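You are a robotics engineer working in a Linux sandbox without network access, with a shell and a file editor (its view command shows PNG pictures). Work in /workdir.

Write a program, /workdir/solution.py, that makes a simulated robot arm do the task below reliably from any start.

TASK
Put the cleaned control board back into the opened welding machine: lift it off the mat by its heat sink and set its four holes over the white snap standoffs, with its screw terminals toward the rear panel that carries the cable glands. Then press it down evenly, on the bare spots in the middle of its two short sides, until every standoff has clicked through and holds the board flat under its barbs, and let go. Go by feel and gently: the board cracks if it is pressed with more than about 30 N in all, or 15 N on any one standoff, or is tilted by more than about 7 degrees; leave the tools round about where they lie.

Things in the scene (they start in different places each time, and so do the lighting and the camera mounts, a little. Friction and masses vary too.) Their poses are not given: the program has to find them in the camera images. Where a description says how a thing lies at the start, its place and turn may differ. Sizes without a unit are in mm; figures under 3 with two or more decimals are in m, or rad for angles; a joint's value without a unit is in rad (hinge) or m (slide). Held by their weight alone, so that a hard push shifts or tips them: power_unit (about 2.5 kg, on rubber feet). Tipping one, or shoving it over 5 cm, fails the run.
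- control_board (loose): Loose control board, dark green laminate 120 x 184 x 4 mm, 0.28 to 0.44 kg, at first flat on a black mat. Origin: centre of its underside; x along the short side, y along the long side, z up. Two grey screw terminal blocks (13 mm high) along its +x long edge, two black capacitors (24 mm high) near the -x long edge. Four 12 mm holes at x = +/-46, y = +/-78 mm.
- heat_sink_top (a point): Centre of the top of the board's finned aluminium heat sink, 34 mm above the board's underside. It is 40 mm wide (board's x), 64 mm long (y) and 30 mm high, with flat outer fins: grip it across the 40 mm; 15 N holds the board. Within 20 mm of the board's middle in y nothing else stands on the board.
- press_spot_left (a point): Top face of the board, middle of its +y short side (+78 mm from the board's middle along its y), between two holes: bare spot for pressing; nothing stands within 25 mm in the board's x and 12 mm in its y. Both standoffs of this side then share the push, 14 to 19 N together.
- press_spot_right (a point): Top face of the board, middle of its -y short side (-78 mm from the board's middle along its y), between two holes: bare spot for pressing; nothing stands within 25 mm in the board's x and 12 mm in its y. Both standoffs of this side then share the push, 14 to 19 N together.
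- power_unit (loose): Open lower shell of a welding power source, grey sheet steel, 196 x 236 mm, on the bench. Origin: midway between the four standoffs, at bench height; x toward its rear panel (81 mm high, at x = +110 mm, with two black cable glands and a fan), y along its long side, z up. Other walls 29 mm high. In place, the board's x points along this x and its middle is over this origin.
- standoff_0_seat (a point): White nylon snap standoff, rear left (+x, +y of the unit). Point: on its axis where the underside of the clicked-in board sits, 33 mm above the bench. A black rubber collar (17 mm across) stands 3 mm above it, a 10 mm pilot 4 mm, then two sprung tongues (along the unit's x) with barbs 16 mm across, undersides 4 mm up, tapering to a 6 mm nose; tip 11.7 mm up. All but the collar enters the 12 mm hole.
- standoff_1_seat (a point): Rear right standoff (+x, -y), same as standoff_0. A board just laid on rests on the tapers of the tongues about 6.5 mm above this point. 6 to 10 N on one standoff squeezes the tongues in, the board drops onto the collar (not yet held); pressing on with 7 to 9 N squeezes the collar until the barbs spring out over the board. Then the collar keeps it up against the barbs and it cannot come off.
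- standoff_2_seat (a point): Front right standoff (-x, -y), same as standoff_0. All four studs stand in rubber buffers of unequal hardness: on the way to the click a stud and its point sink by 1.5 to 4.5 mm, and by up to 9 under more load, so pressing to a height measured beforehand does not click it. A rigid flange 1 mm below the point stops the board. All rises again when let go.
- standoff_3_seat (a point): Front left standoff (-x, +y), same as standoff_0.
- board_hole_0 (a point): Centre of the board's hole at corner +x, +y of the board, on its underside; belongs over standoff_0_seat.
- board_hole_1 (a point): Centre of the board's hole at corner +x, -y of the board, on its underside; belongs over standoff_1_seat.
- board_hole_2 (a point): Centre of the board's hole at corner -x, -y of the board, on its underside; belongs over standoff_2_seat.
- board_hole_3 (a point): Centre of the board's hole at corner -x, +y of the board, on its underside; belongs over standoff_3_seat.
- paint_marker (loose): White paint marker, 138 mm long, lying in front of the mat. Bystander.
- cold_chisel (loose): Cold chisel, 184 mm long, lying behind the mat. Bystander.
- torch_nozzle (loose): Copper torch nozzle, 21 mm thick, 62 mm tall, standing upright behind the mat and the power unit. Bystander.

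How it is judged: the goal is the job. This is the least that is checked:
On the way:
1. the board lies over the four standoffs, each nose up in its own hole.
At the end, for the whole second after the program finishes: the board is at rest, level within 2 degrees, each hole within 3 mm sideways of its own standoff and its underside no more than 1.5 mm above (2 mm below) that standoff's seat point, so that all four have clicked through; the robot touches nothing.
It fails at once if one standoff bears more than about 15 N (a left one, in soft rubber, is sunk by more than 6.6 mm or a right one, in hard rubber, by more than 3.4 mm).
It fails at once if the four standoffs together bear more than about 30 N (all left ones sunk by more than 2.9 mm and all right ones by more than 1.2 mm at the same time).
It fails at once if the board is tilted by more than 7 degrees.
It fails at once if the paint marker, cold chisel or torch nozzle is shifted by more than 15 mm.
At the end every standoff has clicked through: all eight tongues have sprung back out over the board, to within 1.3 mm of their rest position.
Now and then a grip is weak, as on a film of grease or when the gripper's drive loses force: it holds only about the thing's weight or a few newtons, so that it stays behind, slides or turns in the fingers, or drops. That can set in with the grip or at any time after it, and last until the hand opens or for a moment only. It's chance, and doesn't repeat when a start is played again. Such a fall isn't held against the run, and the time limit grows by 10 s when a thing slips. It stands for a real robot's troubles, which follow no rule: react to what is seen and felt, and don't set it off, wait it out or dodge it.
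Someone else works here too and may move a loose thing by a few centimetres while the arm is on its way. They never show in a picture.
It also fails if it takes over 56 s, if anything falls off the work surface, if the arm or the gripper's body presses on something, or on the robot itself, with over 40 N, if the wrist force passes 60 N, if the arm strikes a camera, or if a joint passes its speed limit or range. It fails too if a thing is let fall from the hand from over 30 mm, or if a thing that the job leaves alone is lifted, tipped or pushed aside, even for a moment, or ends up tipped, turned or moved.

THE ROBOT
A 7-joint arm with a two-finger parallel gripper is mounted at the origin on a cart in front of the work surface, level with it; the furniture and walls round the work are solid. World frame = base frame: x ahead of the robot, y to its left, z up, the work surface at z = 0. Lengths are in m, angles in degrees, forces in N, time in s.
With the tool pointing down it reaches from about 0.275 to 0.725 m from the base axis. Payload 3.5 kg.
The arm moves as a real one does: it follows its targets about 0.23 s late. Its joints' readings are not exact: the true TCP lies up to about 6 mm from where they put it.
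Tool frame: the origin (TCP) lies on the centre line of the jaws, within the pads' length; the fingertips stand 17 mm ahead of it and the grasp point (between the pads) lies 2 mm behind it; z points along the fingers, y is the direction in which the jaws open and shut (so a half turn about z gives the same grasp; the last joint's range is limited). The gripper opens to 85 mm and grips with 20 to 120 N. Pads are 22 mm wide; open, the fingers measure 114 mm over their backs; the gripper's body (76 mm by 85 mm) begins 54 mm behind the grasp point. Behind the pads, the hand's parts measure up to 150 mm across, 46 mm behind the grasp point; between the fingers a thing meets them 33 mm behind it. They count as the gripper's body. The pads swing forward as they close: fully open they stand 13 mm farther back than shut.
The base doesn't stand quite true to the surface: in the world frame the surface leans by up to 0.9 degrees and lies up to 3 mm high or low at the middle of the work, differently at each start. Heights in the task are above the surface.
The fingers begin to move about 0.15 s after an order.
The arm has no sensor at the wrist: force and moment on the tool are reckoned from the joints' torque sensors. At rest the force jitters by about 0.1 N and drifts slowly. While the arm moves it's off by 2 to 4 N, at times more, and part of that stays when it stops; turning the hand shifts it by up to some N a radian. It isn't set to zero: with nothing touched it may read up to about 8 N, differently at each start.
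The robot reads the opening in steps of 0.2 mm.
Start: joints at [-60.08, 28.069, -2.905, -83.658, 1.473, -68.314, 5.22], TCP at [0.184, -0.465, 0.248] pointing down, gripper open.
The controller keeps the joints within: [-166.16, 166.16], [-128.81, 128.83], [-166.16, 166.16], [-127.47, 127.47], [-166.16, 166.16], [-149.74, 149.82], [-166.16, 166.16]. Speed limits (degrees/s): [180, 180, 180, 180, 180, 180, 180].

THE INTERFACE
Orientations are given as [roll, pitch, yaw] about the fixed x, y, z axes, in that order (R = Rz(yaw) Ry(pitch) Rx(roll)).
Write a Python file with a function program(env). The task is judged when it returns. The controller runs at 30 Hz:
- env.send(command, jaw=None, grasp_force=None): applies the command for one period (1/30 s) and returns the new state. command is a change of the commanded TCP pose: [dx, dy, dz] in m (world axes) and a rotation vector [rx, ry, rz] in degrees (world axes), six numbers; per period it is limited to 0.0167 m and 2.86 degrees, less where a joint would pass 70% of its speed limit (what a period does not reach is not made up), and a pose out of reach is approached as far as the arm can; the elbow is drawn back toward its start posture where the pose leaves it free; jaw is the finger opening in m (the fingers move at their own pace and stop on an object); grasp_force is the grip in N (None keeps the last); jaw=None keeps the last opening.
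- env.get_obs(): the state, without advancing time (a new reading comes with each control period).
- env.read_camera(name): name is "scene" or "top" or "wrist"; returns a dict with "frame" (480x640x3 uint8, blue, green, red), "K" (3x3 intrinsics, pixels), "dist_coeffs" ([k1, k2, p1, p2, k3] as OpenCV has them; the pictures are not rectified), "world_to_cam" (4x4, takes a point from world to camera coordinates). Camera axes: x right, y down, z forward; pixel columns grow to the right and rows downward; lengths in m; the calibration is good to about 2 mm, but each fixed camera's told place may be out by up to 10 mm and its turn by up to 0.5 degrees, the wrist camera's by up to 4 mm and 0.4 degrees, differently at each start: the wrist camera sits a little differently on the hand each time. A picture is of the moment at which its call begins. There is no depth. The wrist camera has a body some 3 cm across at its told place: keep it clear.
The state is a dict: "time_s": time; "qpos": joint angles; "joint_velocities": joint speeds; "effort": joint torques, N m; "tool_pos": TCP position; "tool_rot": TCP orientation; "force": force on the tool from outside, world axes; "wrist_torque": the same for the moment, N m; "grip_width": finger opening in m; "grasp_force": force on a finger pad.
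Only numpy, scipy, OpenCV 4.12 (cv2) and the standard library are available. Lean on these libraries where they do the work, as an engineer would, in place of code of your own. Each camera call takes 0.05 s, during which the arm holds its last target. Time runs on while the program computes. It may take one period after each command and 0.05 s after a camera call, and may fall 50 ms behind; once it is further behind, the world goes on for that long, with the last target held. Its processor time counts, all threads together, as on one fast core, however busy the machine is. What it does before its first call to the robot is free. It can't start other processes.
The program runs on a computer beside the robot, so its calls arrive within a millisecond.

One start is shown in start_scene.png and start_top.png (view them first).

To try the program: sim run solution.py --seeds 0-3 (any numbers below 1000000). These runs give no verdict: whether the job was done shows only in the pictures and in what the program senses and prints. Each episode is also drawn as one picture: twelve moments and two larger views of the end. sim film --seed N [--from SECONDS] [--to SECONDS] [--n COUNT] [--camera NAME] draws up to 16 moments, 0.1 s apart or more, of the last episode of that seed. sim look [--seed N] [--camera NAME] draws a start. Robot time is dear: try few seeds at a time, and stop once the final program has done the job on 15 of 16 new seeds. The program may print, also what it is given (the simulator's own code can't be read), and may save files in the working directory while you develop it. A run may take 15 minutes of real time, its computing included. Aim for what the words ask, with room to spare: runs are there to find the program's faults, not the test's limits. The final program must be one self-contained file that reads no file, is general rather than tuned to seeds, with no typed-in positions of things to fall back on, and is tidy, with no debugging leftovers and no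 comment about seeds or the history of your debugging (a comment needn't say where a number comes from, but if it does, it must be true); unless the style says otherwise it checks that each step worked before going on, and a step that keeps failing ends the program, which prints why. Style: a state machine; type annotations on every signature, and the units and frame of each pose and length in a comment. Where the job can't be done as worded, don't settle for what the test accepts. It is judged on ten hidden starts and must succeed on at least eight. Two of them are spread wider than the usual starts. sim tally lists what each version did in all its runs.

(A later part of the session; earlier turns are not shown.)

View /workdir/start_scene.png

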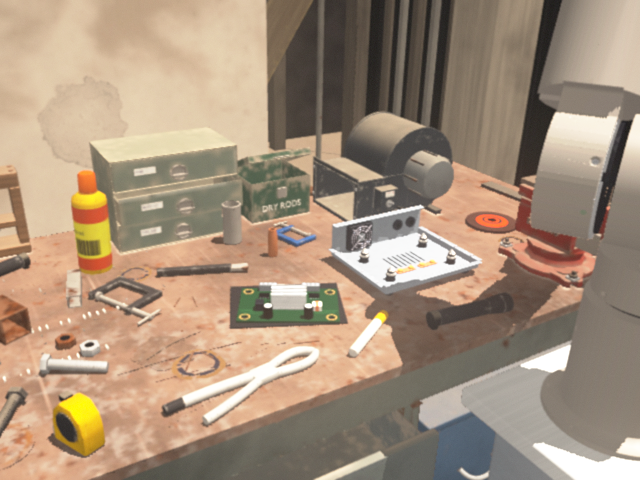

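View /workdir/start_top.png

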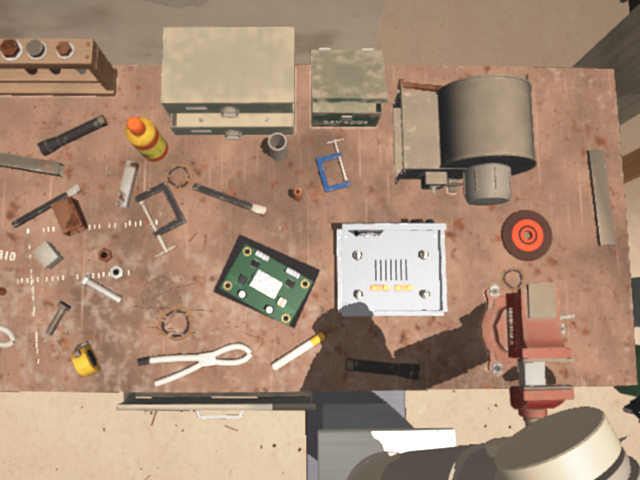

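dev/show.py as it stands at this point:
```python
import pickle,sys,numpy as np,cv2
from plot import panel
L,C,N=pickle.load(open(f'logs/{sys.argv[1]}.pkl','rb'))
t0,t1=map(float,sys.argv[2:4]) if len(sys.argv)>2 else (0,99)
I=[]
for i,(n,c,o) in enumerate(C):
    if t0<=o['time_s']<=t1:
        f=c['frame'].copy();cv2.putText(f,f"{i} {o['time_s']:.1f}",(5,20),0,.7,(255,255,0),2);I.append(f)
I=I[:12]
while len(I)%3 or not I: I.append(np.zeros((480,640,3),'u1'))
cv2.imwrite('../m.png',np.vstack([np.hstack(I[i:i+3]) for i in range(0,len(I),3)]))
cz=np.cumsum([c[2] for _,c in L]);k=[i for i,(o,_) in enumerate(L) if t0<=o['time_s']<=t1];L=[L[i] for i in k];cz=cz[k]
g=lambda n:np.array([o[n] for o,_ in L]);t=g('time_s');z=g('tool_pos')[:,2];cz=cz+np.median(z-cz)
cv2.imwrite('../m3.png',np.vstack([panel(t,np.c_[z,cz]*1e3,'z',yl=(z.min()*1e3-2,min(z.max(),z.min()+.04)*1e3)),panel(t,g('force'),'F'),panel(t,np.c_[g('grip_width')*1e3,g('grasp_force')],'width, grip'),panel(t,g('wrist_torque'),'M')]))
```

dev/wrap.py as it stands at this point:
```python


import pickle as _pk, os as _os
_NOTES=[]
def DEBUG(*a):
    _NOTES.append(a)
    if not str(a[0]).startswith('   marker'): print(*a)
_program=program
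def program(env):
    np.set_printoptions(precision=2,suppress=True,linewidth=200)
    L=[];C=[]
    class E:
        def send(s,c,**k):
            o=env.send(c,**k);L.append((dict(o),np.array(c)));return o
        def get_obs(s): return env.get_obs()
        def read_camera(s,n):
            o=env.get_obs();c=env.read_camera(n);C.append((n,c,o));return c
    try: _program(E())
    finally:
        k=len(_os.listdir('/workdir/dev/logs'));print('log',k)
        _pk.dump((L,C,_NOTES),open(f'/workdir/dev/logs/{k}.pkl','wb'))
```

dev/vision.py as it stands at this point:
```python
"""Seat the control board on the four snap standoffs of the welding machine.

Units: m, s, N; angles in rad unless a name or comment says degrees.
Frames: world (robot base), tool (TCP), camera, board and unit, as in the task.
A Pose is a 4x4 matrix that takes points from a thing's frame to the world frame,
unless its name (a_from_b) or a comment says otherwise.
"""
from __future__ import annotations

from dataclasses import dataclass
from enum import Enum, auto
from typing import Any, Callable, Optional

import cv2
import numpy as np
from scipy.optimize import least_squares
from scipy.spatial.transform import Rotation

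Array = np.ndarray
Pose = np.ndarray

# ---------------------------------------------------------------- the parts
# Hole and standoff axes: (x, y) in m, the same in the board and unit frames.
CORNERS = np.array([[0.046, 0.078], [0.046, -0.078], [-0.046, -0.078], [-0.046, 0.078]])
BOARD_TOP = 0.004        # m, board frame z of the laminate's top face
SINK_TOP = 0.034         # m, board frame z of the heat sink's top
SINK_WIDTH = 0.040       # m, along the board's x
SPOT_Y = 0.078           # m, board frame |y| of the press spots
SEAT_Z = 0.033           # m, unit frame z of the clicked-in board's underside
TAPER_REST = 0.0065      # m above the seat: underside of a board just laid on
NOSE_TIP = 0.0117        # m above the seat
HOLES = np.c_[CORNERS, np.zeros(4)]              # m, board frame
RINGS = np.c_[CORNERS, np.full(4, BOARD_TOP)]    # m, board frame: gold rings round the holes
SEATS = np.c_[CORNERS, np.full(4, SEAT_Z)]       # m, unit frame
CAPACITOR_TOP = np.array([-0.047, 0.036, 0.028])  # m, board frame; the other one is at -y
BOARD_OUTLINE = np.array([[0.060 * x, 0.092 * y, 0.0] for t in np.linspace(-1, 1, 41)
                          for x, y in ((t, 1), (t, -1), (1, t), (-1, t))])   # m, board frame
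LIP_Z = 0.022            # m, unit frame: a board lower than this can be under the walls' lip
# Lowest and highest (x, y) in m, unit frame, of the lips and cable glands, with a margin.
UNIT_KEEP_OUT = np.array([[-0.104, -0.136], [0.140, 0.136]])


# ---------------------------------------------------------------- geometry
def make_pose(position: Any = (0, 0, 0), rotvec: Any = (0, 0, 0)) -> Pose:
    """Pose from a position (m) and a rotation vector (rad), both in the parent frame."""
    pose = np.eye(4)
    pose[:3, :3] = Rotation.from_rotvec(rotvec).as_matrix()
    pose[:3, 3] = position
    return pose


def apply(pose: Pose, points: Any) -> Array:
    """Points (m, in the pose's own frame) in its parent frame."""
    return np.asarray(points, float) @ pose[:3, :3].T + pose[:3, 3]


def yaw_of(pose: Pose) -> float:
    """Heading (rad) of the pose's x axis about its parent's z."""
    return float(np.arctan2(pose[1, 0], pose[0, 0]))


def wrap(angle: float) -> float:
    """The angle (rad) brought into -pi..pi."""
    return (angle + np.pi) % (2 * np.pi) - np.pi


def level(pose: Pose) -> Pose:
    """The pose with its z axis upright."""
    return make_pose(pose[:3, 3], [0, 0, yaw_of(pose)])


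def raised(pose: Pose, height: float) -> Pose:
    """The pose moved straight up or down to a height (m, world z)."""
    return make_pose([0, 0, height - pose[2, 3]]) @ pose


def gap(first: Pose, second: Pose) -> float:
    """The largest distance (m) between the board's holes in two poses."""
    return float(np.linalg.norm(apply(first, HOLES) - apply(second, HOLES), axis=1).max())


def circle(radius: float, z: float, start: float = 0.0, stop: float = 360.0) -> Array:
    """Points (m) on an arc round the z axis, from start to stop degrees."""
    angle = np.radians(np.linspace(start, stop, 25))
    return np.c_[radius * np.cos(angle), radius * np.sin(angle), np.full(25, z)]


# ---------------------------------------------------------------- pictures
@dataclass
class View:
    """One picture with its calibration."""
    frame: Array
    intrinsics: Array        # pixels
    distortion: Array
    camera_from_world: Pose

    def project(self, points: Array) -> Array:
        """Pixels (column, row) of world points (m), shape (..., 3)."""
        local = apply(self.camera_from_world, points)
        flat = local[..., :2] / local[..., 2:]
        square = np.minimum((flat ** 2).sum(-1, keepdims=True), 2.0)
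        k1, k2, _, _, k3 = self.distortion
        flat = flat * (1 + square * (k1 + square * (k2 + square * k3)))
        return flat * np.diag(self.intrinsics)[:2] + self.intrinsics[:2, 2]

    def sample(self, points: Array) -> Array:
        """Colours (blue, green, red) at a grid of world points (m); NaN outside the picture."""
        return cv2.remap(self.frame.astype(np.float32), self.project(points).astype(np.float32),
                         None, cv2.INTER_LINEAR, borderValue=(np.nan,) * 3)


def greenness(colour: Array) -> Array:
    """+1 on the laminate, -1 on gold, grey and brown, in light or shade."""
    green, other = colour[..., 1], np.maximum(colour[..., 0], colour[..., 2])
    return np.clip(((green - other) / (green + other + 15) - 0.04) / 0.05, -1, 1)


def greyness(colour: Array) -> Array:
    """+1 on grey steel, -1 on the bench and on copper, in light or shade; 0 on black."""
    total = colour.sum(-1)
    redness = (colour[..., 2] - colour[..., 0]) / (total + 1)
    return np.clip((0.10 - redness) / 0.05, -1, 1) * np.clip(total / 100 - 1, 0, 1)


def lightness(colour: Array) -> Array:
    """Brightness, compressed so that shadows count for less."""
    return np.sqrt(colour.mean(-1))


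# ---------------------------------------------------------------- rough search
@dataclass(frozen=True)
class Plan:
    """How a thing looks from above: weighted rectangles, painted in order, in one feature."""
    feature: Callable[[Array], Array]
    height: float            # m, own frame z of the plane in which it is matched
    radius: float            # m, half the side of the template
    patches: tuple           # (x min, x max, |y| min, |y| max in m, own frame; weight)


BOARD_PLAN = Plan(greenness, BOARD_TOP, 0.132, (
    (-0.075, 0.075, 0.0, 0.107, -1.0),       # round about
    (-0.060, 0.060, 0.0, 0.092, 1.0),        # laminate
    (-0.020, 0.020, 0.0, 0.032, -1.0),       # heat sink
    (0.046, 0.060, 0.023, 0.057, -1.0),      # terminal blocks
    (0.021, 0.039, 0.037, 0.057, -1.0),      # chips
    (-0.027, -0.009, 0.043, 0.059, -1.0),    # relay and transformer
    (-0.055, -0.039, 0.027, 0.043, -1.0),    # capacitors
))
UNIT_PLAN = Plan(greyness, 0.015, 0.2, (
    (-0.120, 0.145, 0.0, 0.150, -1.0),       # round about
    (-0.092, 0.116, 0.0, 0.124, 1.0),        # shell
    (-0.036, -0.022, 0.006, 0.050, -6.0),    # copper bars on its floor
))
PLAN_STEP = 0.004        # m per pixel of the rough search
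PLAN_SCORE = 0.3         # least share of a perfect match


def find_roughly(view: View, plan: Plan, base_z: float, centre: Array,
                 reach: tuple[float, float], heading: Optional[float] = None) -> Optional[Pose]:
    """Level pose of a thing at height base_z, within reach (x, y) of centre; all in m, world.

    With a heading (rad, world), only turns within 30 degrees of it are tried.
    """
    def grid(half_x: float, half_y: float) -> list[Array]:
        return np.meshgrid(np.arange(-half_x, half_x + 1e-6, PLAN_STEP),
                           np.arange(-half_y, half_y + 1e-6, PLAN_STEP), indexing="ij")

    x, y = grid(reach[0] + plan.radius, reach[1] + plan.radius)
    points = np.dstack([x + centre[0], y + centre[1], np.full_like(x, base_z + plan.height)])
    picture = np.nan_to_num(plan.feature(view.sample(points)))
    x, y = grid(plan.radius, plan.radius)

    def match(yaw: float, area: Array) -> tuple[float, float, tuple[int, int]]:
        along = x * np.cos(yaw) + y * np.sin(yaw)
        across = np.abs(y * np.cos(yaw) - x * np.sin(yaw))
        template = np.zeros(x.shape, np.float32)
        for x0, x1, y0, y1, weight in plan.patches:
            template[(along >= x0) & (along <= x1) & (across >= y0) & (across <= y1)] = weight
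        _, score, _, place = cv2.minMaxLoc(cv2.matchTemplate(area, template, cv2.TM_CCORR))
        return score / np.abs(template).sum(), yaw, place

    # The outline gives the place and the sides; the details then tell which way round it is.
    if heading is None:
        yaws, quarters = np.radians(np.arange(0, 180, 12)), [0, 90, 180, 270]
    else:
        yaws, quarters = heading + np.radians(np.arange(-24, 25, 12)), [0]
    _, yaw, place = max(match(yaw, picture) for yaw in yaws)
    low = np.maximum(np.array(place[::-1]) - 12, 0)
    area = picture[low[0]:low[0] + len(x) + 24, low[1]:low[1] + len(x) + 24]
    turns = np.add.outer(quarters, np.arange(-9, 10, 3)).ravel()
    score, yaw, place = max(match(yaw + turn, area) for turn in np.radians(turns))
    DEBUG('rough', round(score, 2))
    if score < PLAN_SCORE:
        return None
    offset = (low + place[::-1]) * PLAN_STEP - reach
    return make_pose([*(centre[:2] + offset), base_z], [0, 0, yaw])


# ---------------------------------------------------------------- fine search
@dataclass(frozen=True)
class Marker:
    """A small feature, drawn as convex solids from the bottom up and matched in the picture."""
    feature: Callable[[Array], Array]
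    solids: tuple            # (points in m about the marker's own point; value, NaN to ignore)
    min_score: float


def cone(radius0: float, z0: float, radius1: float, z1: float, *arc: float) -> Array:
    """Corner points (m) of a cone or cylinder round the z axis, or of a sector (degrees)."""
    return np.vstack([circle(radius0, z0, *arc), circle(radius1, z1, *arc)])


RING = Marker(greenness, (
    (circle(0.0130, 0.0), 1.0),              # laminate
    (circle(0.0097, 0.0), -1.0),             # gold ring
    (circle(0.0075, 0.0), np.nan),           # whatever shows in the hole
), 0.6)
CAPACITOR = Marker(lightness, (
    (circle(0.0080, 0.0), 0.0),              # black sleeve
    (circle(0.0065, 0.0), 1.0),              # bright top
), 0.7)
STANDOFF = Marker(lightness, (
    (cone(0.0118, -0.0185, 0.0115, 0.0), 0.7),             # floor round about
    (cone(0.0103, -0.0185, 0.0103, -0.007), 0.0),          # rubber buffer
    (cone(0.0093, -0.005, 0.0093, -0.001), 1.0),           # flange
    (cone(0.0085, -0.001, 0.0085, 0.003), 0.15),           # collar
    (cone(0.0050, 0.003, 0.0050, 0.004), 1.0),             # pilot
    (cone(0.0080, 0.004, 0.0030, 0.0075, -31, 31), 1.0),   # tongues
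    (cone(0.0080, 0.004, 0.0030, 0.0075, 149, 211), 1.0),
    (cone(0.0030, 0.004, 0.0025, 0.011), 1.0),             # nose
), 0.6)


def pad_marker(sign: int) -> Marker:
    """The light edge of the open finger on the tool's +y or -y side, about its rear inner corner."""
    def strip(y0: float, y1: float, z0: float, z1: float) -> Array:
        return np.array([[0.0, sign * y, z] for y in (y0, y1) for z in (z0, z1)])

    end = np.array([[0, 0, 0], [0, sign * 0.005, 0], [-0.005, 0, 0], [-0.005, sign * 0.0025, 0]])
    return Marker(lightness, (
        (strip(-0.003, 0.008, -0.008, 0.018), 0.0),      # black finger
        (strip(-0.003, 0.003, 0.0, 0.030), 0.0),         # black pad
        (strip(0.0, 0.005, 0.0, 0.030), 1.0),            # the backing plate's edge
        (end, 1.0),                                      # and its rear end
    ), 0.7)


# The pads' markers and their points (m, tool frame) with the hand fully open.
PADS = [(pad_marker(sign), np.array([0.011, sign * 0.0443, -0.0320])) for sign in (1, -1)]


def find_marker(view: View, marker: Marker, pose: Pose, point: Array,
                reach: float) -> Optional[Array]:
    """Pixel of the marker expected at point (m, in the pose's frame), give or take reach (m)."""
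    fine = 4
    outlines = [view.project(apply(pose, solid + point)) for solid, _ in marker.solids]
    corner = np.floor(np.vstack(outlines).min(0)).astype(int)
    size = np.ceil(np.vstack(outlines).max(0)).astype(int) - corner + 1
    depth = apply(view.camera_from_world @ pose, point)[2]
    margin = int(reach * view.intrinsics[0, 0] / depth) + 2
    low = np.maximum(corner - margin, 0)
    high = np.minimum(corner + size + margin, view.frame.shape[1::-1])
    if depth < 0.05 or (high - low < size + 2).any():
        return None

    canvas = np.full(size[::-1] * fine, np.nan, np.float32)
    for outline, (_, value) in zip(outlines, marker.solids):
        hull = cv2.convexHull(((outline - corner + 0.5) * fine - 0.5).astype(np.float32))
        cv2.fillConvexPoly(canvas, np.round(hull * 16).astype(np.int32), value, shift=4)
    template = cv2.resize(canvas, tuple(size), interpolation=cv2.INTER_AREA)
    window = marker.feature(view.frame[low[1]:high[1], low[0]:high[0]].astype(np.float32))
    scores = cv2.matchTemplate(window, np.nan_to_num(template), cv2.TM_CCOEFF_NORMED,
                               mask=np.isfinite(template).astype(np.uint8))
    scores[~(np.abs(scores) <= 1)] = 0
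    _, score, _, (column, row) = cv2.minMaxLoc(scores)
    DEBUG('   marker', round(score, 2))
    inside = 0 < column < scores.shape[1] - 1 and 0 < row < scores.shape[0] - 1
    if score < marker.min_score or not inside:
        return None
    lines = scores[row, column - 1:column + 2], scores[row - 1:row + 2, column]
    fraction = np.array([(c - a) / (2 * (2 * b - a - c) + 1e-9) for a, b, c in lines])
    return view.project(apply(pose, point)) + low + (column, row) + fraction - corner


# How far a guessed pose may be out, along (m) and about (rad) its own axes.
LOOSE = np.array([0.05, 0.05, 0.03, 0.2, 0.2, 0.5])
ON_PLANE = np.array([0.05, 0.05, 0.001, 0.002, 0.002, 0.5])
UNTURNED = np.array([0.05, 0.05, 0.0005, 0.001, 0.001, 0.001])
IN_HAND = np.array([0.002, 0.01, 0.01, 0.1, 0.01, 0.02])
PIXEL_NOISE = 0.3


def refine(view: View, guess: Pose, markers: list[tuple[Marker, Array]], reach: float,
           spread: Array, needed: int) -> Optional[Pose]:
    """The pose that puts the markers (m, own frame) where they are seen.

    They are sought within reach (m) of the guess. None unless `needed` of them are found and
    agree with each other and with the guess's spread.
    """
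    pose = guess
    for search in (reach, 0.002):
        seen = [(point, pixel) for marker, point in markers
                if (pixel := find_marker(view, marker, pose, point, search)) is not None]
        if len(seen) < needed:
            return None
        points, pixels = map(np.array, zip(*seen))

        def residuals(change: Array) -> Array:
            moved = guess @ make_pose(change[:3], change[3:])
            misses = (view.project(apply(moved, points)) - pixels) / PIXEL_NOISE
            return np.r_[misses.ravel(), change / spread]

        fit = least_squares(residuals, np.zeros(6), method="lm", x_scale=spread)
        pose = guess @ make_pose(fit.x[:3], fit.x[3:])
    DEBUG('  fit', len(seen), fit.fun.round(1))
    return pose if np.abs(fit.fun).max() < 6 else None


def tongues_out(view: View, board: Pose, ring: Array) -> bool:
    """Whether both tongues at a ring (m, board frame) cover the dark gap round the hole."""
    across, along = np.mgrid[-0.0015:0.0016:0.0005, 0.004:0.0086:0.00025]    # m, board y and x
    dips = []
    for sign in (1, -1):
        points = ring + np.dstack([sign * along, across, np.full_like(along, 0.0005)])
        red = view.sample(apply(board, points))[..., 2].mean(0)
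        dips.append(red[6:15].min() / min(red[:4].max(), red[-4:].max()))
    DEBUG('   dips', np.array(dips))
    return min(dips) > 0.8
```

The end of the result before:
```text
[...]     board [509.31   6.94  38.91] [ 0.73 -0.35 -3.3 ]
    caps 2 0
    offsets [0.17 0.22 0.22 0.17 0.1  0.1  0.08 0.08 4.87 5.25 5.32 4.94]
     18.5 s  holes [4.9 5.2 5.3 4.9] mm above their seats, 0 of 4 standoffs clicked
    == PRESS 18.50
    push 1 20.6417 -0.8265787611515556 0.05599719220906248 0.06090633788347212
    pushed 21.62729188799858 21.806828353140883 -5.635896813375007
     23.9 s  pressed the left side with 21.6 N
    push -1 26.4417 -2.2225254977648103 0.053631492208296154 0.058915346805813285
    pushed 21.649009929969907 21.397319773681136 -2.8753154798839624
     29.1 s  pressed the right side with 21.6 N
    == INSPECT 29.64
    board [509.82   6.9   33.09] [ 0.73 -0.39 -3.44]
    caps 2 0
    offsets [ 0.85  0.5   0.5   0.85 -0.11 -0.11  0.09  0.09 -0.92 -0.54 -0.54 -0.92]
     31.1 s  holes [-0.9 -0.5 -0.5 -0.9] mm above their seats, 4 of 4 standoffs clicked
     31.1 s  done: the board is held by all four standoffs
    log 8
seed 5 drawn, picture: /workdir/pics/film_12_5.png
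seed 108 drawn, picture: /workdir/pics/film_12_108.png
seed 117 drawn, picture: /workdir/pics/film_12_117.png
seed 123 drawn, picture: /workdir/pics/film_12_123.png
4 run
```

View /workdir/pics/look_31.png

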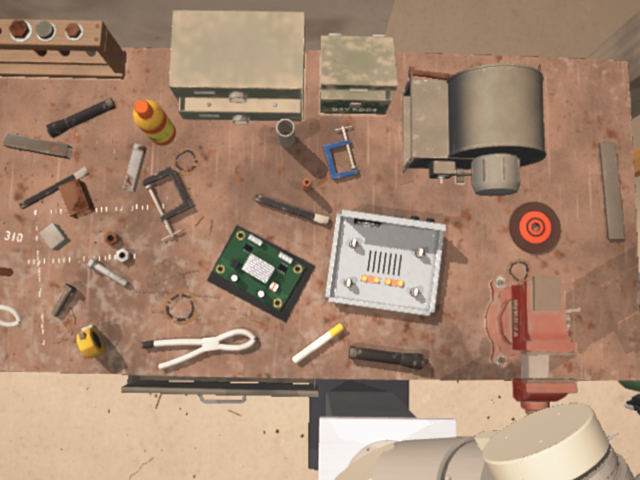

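```bash
cd /workdir/dev; python3 - <<'E'
import pickle,numpy as np
for k in range(3,10):
    L,C,N=pickle.load(open(f'logs/{k}.pkl','rb'));r=[]
    for n in N:
        if n[0]=='push':
            o=[o for o,_ in L if o['time_s']>n[2] and o['grasp_force']>.1][0];r.append(round((o['tool_pos'][2]-n[5])*1e3,2))
    print(k,r,round(max(o['grasp_force']*2 for o,_ in L if o['grip_width']<.01),1),[n[1].round(1) for n in N if n[0]=='calib'])
s=open('vision.py').read()
old=s[s.index("    # The outline gives"):s.index("    DEBUG('rough'")]
s=s.replace(old,'''    if heading is None:
        yaws = np.radians(np.arange(0, 360, 12))
    else:
        yaws = heading + np.radians(np.arange(-24, 25, 12))
    _, yaw, place = max(match(yaw, picture) for yaw in yaws)
    low = np.maximum(np.array(place[::-1]) - 6, 0)
    area = picture[low[0]:low[0] + len(x) + 12, low[1]:low[1] + len(x) + 12]
    score, yaw, place = max(match(yaw + turn, area) for turn in np.radians(np.arange(-8, 9, 2)))
''')
s=s.replace("0.011, sign * 0.0443, -0.0320","0.0095, sign * 0.0443, -0.0325")
open('vision.py','w').write(s)
E
cat > inj.py <<'E'

_p2=program
_orig={}
def _hook(name,fn):
    f=getattr(Job,name)
    def g(self):
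        if name not in _orig: _orig[name]=1;fn(self)
        return f(self)
    setattr(Job,name,g)
_T=[None]
def _arm(job): _T[0]=job.arm.obs['time_s']+DELAY
def _fake(job):
    d=make_pose(job.unit[:3,3])@make_pose([.018,-.022,0],[0,0,.08])@make_pose(-job.unit[:3,3]);job.unit=d@job.unit;job.unit_from_above=d@job.unit_from_above
_hook(WHEN,_fake if DELAY is None else _arm)
def program(env):
    class E:
        t=0;st=0
        def send(s,c,**k):
            if _T[0] and s.t>_T[0] and s.st==0: k=dict(k,jaw=.044);s.st=1;print('INJECT',s.t)
            elif s.st==1 and s.t>_T[0]+.3: k=dict(k,jaw=0.);s.st=2
            o=env.send(c,**k);s.t=o['time_s'];return o
        def get_obs(s): return env.get_obs()
        def read_camera(s,n): return env.read_camera(n)
    _p2(E())
E
mk(){ (cat vision.py task.py wrap.py; echo "WHEN='$2';DELAY=$3"; cat inj.py) > $1.py; }
mk ia carry 0.85; mk ib carry 1.9; mk ic carry None; mk id lay 0.9
cd ..; i=10; for f in ia ib ic id; do sim run dev/$f.py --seeds $i | grep -v -e settle -e ' fit' -e dips -e 'push' -e caps; i=$((i+1)); done
```

```text
3 [np.float64(0.74), np.float64(1.01)] 23.3 [array([-0.8,  0.2,  1.4])]
4 [np.float64(0.66), np.float64(1.27)] 23.4 [array([-4.5,  0.6, -1.4])]
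5 [np.float64(1.02), np.float64(1.39)] 23.5 [array([-1.1,  0.3, -3.6])]
6 [np.float64(0.45), np.float64(1.25)] 23.5 [array([-4.4, -0.4,  0.3])]
7 [np.float64(0.72), np.float64(1.8)] 23.2 [array([-2.1, -0.5, -3.5])]
8 [np.float64(0.32), np.float64(1.37)] 23.1 [array([-0.3,  0.2,  2.1])]
9 [np.float64(0.43), np.float64(1.13)] 23.2 [array([1.1, 1.1, 0.2])]
seed 10: stopped at 56.00 s: out of time (56.0 s, 0.68 s of it while the program computed)
  peaks (forces smoothed over 0.04 s; joint_speed as a share of its limit): {'wrist_N': 9.14, 'joint_speed': 0.27}
  printed:
    == SURVEY 0.00
    rough 0.66
    rough 0.83
    calib [-2.43 -2.45  0.67] [  81.27   -5.23 -126.12]
    == FIND_UNIT 0.12
    rough 0.58
    standoffs [480.58 -81.29   2.72] [ 0.35  0.19 -8.45]
    == INSPECT 3.58
    rough 0.71
    board [463.1  256.18   6.84] [ 0.51  0.36 -9.6 ]
    offsets [-65.36 -68.48 -68.46 -65.34 330.31 330.35 332.19 332.16 -31.05 -31.5  -31.24 -30.79]
    == GRASP 5.71
    pregrasp gap 0.7202171935872725
    in hand 0.039009999999999996 [ 0.96 -0.11 27.02] [ 0.28  0.09 -0.08]
    == LIFT 8.61
    hold [-0.01  0.02  0.05] 52.69135236740112
    sidestep [-0.  0.  0.]
    == CARRY 9.94
    INJECT 10.8083
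     11.4 s  CARRY failed: the board fell out of the hand
    == INSPECT 12.07
    rough 0.39
    rough 0.48
    rough 0.52
    rough 0.54
    rough 0.64
    rough 0.69
    rough 0.55
    rough 0.63
    rough 0.7
     15.2 s  INSPECT failed: the wrist camera can't make out the board
    == SURVEY 15.80
    rough 0.62
    rough 0.72
    == FIND_UNIT 19.90
    rough 0.51
    rough 0.53
    rough 0.52
     24.7 s  FIND_UNIT failed: the wrist camera can't make out the standoffs
    == SURVEY 25.17
    rough 0.63
    rough 0.72
    == FIND_UNIT 29.23
    rough 0.51
    rough 0.53
    rough 0.52
     34.1 s  FIND_UNIT failed: the wrist camera can't make out the standoffs
    == SURVEY 34.56
    rough 0.63
    rough 0.72
    == FIND_UNIT 38.62
    rough 0.51
    rough 0.53
    rough 0.52
     43.5 s  FIND_UNIT failed: the wrist camera can't make out the standoffs
    == SURVEY 43.97
    rough 0.63
    rough 0.72
    == FIND_UNIT 48.03
    rough 0.51
    rough 0.53
    rough 0.52
     52.9 s  FIND_UNIT failed: the wrist camera can't make out the standoffs
    == SURVEY 53.30
    log 10
seed 10 drawn, picture: /workdir/pics/film_13_10.png
1 run
seed 11: ran (41.35 s, 0.6 s of it while the program computed)
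  peaks (forces smoothed over 0.04 s; joint_speed as a share of its limit): {'wrist_N': 23.4, 'joint_speed': 0.51}
  printed:
    == SURVEY 0.00
    rough 0.72
    rough 0.82
    calib [-3.21  1.18 -0.28] [  81.27   -5.22 -126.12]
    == FIND_UNIT 0.12
    rough 0.59
    standoffs [504.82 -70.21   0.23] [  0.04  -1.08 -10.96]
    == INSPECT 4.23
    rough 0.79
    board [451.45 304.73  -0.11] [-0.02 -0.9  -1.42]
    offsets [-137.25 -111.4  -110.13 -135.98  364.5   366.66  351.41  349.25  -31.24  -31.55  -31.28  -30.96]
    == GRASP 6.43
    pregrasp gap 0.8058421716758956
    in hand 0.039009999999999996 [-0.15 -0.08 26.09] [0.01 0.05 0.12]
    == LIFT 9.27
    hold [0.02 0.03 0.16] 54.137683510780334
    sidestep [-0.  0. -0.]
    == CARRY 10.63
    INJECT 12.5667
    hold None 0.0
     13.1 s  CARRY failed: the board has slipped far in the fingers
    == SET_DOWN 13.10
     13.3 s  SET_DOWN failed: the board fell out of the hand
    == INSPECT 13.99
    rough 0.49
    board [369.75 -47.48  13.96] [ -1.38 -16.15  -6.58]
    offsets [-143.83 -132.89 -129.47 -140.41   -0.18    0.25   -6.53   -6.95   -6.49   -2.97  -26.89  -30.41]
    == GRASP 15.28
    pregrasp gap 1.2962337925016336
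    in hand 0.039176 [-0.89  0.06 26.1 ] [-0.42 -0.01 -0.22]
    == LIFT 18.51
    hold [-0.05 -0.   -0.07] 50.85942327976227
    sidestep [0. 0. 0.]
    == CARRY 19.81
    hold [ 0.02 -0.01  0.  ] 50.900330543518066
    unit shift [-0.21 -0.38 -0.  ]
    == LAY 21.51
    hold [ 0.   -0.   -0.02] 50.90672492980957
    hold [-0.02  0.   -0.04] 50.90700566768646
    lower [ 0.26 -0.02 -0.79] 4.362105342781874
    == INSPECT 25.46
    rough 0.68
    board [504.12 -70.39  38.17] [ -0.27  -1.   -10.96]
    offsets [0.25 0.27 0.27 0.25 0.1  0.11 0.1  0.1  4.46 5.3  5.43 4.59]
     27.4 s  holes [4.5 5.3 5.4 4.6] mm above their seats, 0 of 4 standoffs clicked
    == PRESS 27.43
     32.6 s  pressed the left side with 21.5 N
     37.8 s  pressed the right side with 21.7 N
    == INSPECT 38.35
    rough 0.57
    board [504.73 -70.51  32.38] [ -0.28  -0.94 -11.06]
    offsets [ 0.91  0.65  0.65  0.91  0.02  0.02  0.18  0.18 -1.4  -0.53 -0.3  -1.18]
     39.9 s  holes [-1.4 -0.5 -0.3 -1.2] mm above their seats, 4 of 4 standoffs clicked
     39.9 s  done: the board is held by all four standoffs
    log 11
seed 11 drawn, picture: /workdir/pics/film_14_11.png
1 run
seed 12: ran (38.53 s, 0.25 s of it while the program computed)
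  peaks (forces smoothed over 0.04 s; joint_speed as a share of its limit): {'wrist_N': 23.26, 'joint_speed': 0.23}
  printed:
    == SURVEY 0.00
    rough 0.72
    rough 0.78
    calib [ 1.39 -0.14 -3.79] [  81.26   -5.22 -126.12]
    == FIND_UNIT 0.05
    rough 0.59
    standoffs [541.83  29.97   4.15] [-0.13 -0.77 -7.72]
    == INSPECT 3.63
    rough 0.73
    board [449.01 417.71   2.36] [-0.14 -0.61  1.29]
    offsets [-156.88 -132.44 -131.3  -155.74  377.99  379.91  365.5   363.57  -31.97  -32.26  -32.05  -31.75]
    == GRASP 5.96
    pregrasp gap 0.6949071382067954
    in hand 0.039176 [ 0.86 -0.2  26.76] [-0.07  0.02 -0.05]
    == LIFT 8.79
    hold [-0.02  0.01  0.  ] 52.44807958602905
    sidestep [-0.  0. -0.]
    == CARRY 10.16
    hold [0.02 0.09 0.2 ] 52.43510842323303
     12.9 s  CARRY failed: the standoffs are not where they were
    == REFIND_UNIT 12.86
    rough 0.78
    hold [ 0.02  0.   -0.19] 52.44418501853943
    unit shift [0.98 0.39 0.13] 3.187775008307568
    == LAY 18.19
    hold [-0.02 -0.01  0.06] 52.443004846572876
    hold [-0.03 -0.01 -0.13] 52.44123995304108
    lower [ 0.17  0.21 -0.43] 4.420952828638226
    == INSPECT 22.71
    rough 0.75
    board [541.58  30.03  42.36] [-0.27 -0.74 -7.69]
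    offsets [-0.06 -0.09 -0.09 -0.06 -0.02 -0.02  0.    0.    4.92  5.18  5.22  4.97]
     24.4 s  holes [4.9 5.2 5.2 5. ] mm above their seats, 0 of 4 standoffs clicked
    == PRESS 24.38
     29.6 s  pressed the left side with 21.7 N
     35.0 s  pressed the right side with 21.6 N
    == INSPECT 35.53
    rough 0.64
    board [542.12  29.91  36.46] [-0.25 -0.75 -7.8 ]
    offsets [ 0.56  0.22  0.22  0.56 -0.14 -0.14  0.07  0.07 -0.95 -0.74 -0.71 -0.92]
     37.1 s  holes [-1.  -0.7 -0.7 -0.9] mm above their seats, 4 of 4 standoffs clicked
     37.1 s  done: the board is held by all four standoffs
    log 12
seed 12 drawn, picture: /workdir/pics/film_15_12.png
1 run
seed 13: ran (30.47 s, 0.21 s of it while the program computed)
  peaks (forces smoothed over 0.04 s; joint_speed as a share of its limit): {'wrist_N': 23.27, 'joint_speed': 0.31}; upsets: ['power_unit was moved 32 mm at 2.0 s']
  printed:
    == SURVEY 0.00
    rough 0.71
    rough 0.77
    calib [-0.09  2.11 -3.14] [  81.27   -5.22 -126.13]
    == FIND_UNIT 0.05
    rough 0.62
    standoffs [ 474.03 -116.93    1.06] [ 0.44  0.08 -5.55]
    == INSPECT 3.53
    rough 0.72
    board [512.4  303.47   4.82] [  0.7    0.29 -14.4 ]
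    offsets [  8.95 -15.04 -13.95  10.04 414.15 416.01 430.15 428.3  -32.25 -33.   -32.75 -32.01]
    == GRASP 5.85
    pregrasp gap 1.0531843412255926
    in hand 0.039009999999999996 [ 0.93 -0.2  26.73] [-0.03  0.06  0.09]
    == LIFT 8.75
    hold [ 0.09 -0.72 -6.95] 16.888111531734467
      9.4 s  the board has slipped by 7 mm in the fingers
      9.4 s  LIFT failed: the grip is weak
    == SET_DOWN 9.37
    lower [-0.19 -0.17 -2.  ] 5.001415659149982
    == GRASP 10.48
    pregrasp gap 1.5658672767895914
    in hand 0.039009999999999996 [ 0.2  -0.13 27.23] [0.06 0.03 0.05]
    == LIFT 12.88
    hold [-0.03  0.01 -0.07] 52.59347856044769
    sidestep [0. 0. 0.]
    == CARRY 14.22
    hold [0.03 0.11 0.19] 52.60188281536102
    unit shift [ 0.16 -0.67  0.  ]
    == LAY 17.22
    hold [0.02 0.   0.01] 52.59741961956024
    INJECT 18.1167
     18.8 s  LAY failed: the hand ran into something
    == SET_DOWN 18.82
    lower [  0.27   1.26 -14.41] 4.380549599454007
    == INSPECT 20.62
    rough 0.54
    board [ 474.44 -117.48   34.9 ] [ 1.21  0.08 -5.41]
    offsets [ 0.06  0.46  0.46  0.06  0.54  0.55  0.32  0.3   1.88 -0.21 -0.21  1.88]
     22.2 s  holes [ 1.9 -0.2 -0.2  1.9] mm above their seats, 2 of 4 standoffs clicked
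    == PRESS 22.18
     26.9 s  pressed the left side with 21.7 N
    == INSPECT 27.51
    rough 0.56
    board [ 474.46 -117.38   33.7 ] [ 0.31  0.07 -5.44]
    offsets [ 0.11  0.43  0.43  0.11  0.61  0.61  0.42  0.42 -0.54 -0.18 -0.19 -0.54]
     29.0 s  holes [-0.5 -0.2 -0.2 -0.5] mm above their seats, 4 of 4 standoffs clicked
     29.0 s  done: the board is held by all four standoffs
    log 13
seed 13 drawn, picture: /workdir/pics/film_16_13.png
1 run
```

```bash
cd /workdir/dev; python3 show.py 10 11 25
```

View /workdir/m.png

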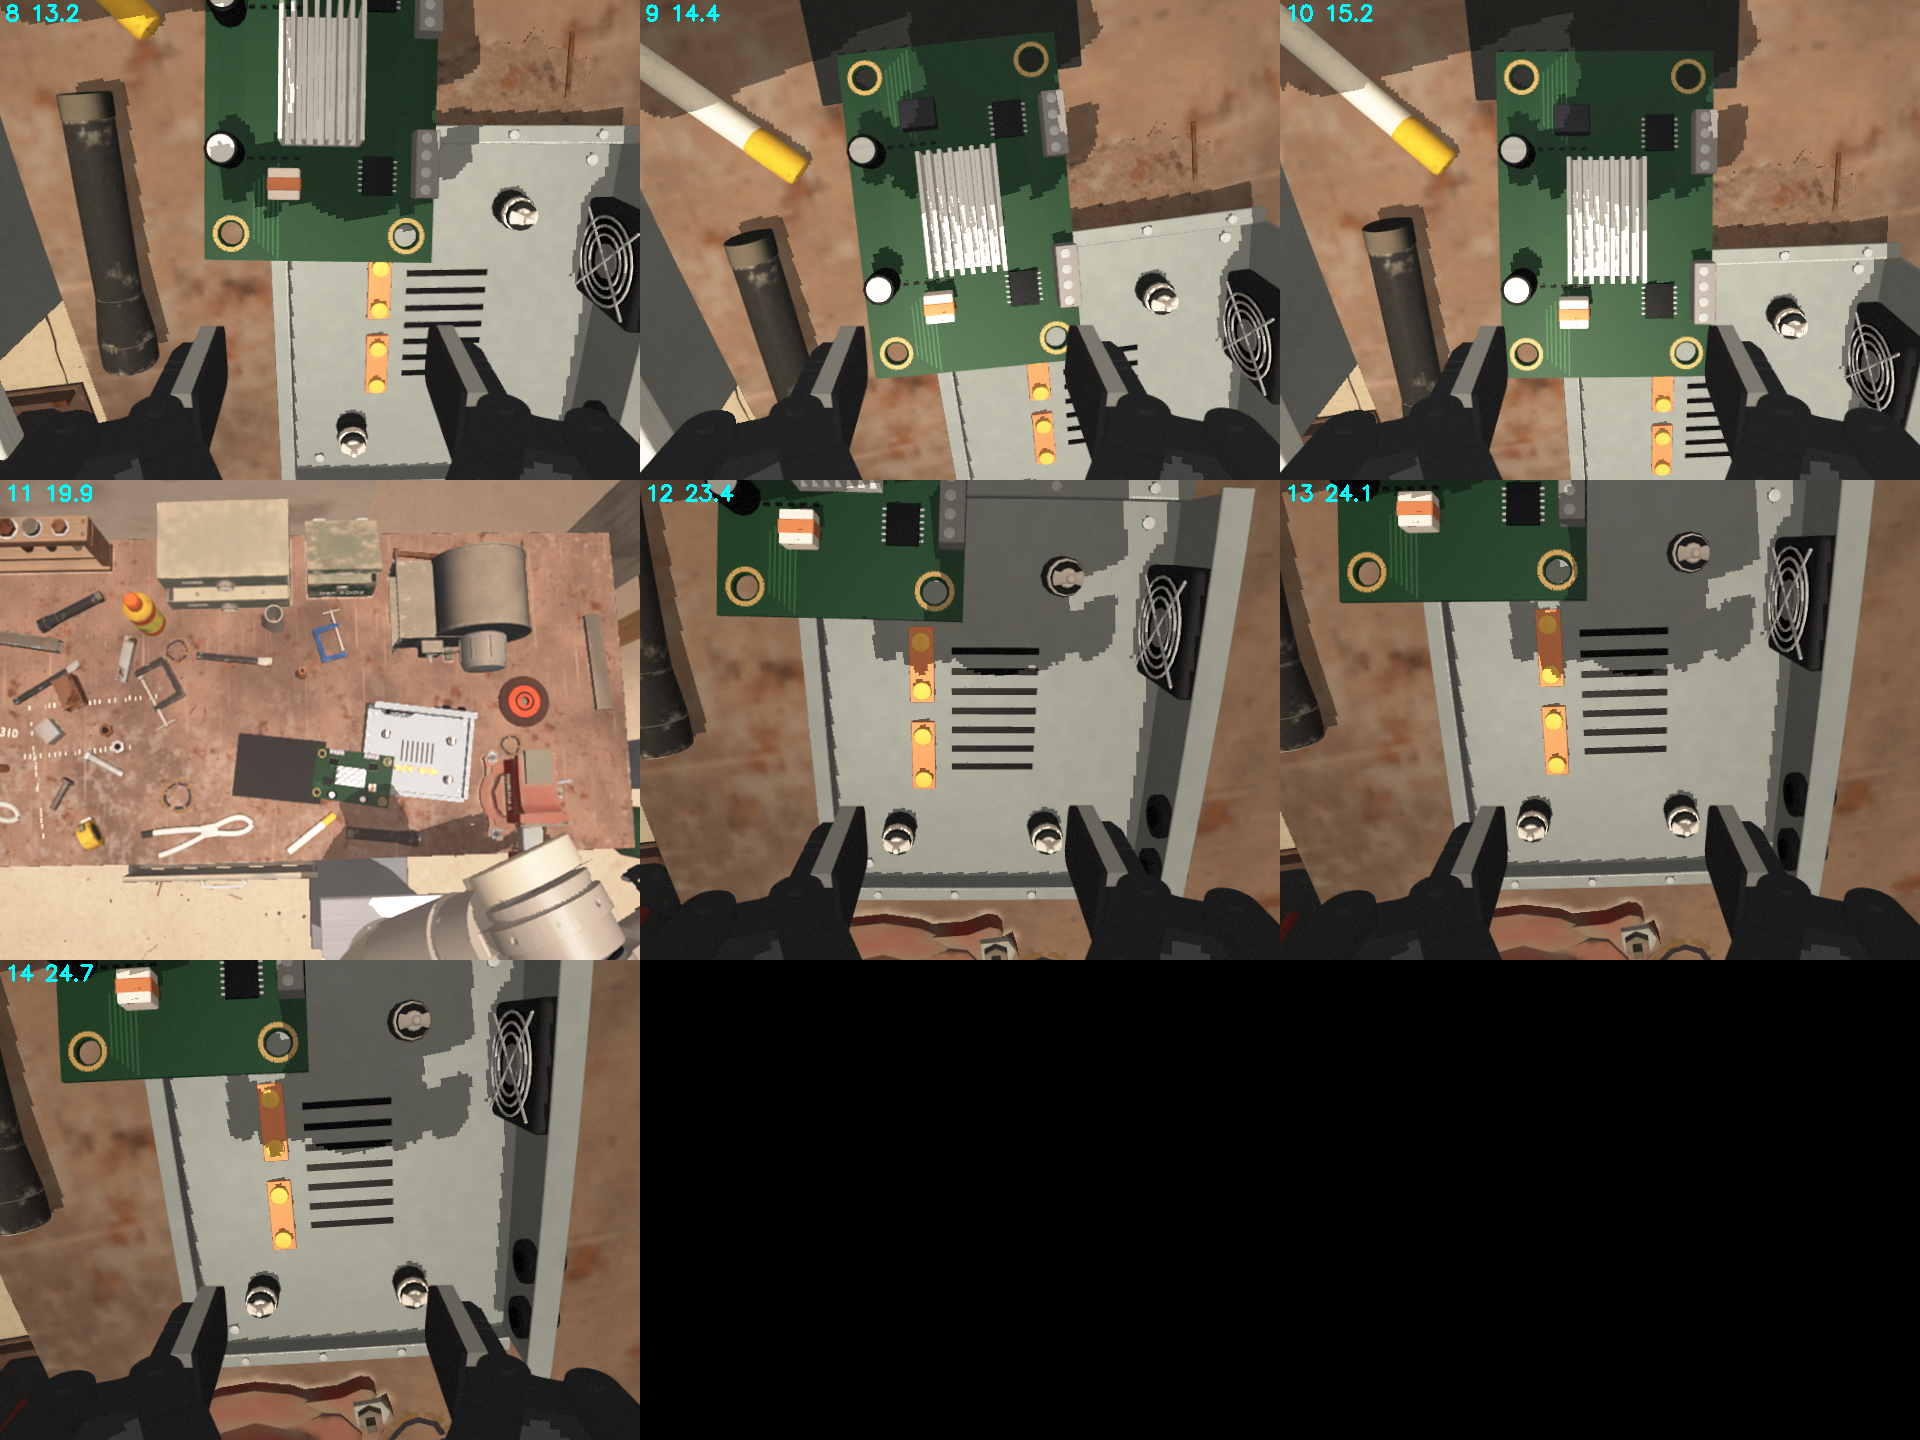

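```bash
cd /workdir/dev; cat > t6.py <<'E'
import pickle,sys,glob
def DEBUG(*a): print(*a,end=' ')
exec(open('vision.py').read())
np.set_printoptions(precision=3,suppress=True,linewidth=200)
V=lambda c:View(c['frame'],c['K'],c['dist_coeffs'],c['world_to_cam'])
def sh(T): return None if T is None else (T[:3,3],Rotation.from_matrix(T[:3,:3]).as_euler('xyz',degrees=True))
L,C,N=pickle.load(open(f'logs/10.pkl','rb'))
for i in (9,10):
  for h in (.007,.022,.047):
    c=C[i];v=V(c[1]);T=find_roughly(v,BOARD_PLAN,h,c[2]['tool_pos'],(.14,.14));print(sh(T))
    print('\n  ->',sh(refine(v,T,[(RING,p) for p in RINGS],.018,LOOSE,4)))
E
python3 t6.py
```

```text
rough 0.55 (array([0.435, 0.072, 0.007]), array([  0.,   0., -10.]))
   marker 0.96    marker 0.43    marker 0.43    marker 0.93 
  -> None
rough 0.63 (array([0.435, 0.072, 0.022]), array([  0.,   0., -10.]))
   marker 0.86    marker 0.39    marker 0.52    marker 0.86 
  -> None
rough 0.7 (array([0.435, 0.076, 0.047]), array([  0.,   0., -10.]))
   marker 0.57    marker 0.56    marker 0.76    marker 0.6 
  -> None
rough 0.54 (array([0.431, 0.073, 0.007]), array([  0.,   0., -12.]))
   marker 0.94    marker 0.47    marker 0.41    marker 0.93 
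  -> None
rough 0.62 (array([0.435, 0.073, 0.022]), array([  0.,   0., -10.]))
   marker 0.83    marker 0.48    marker 0.5    marker 0.87 
  -> None
rough 0.71 (array([0.435, 0.077, 0.047]), array([  0.,   0., -10.]))
   marker 0.58    marker 0.73    marker 0.72    marker 0.59 
  -> None
```

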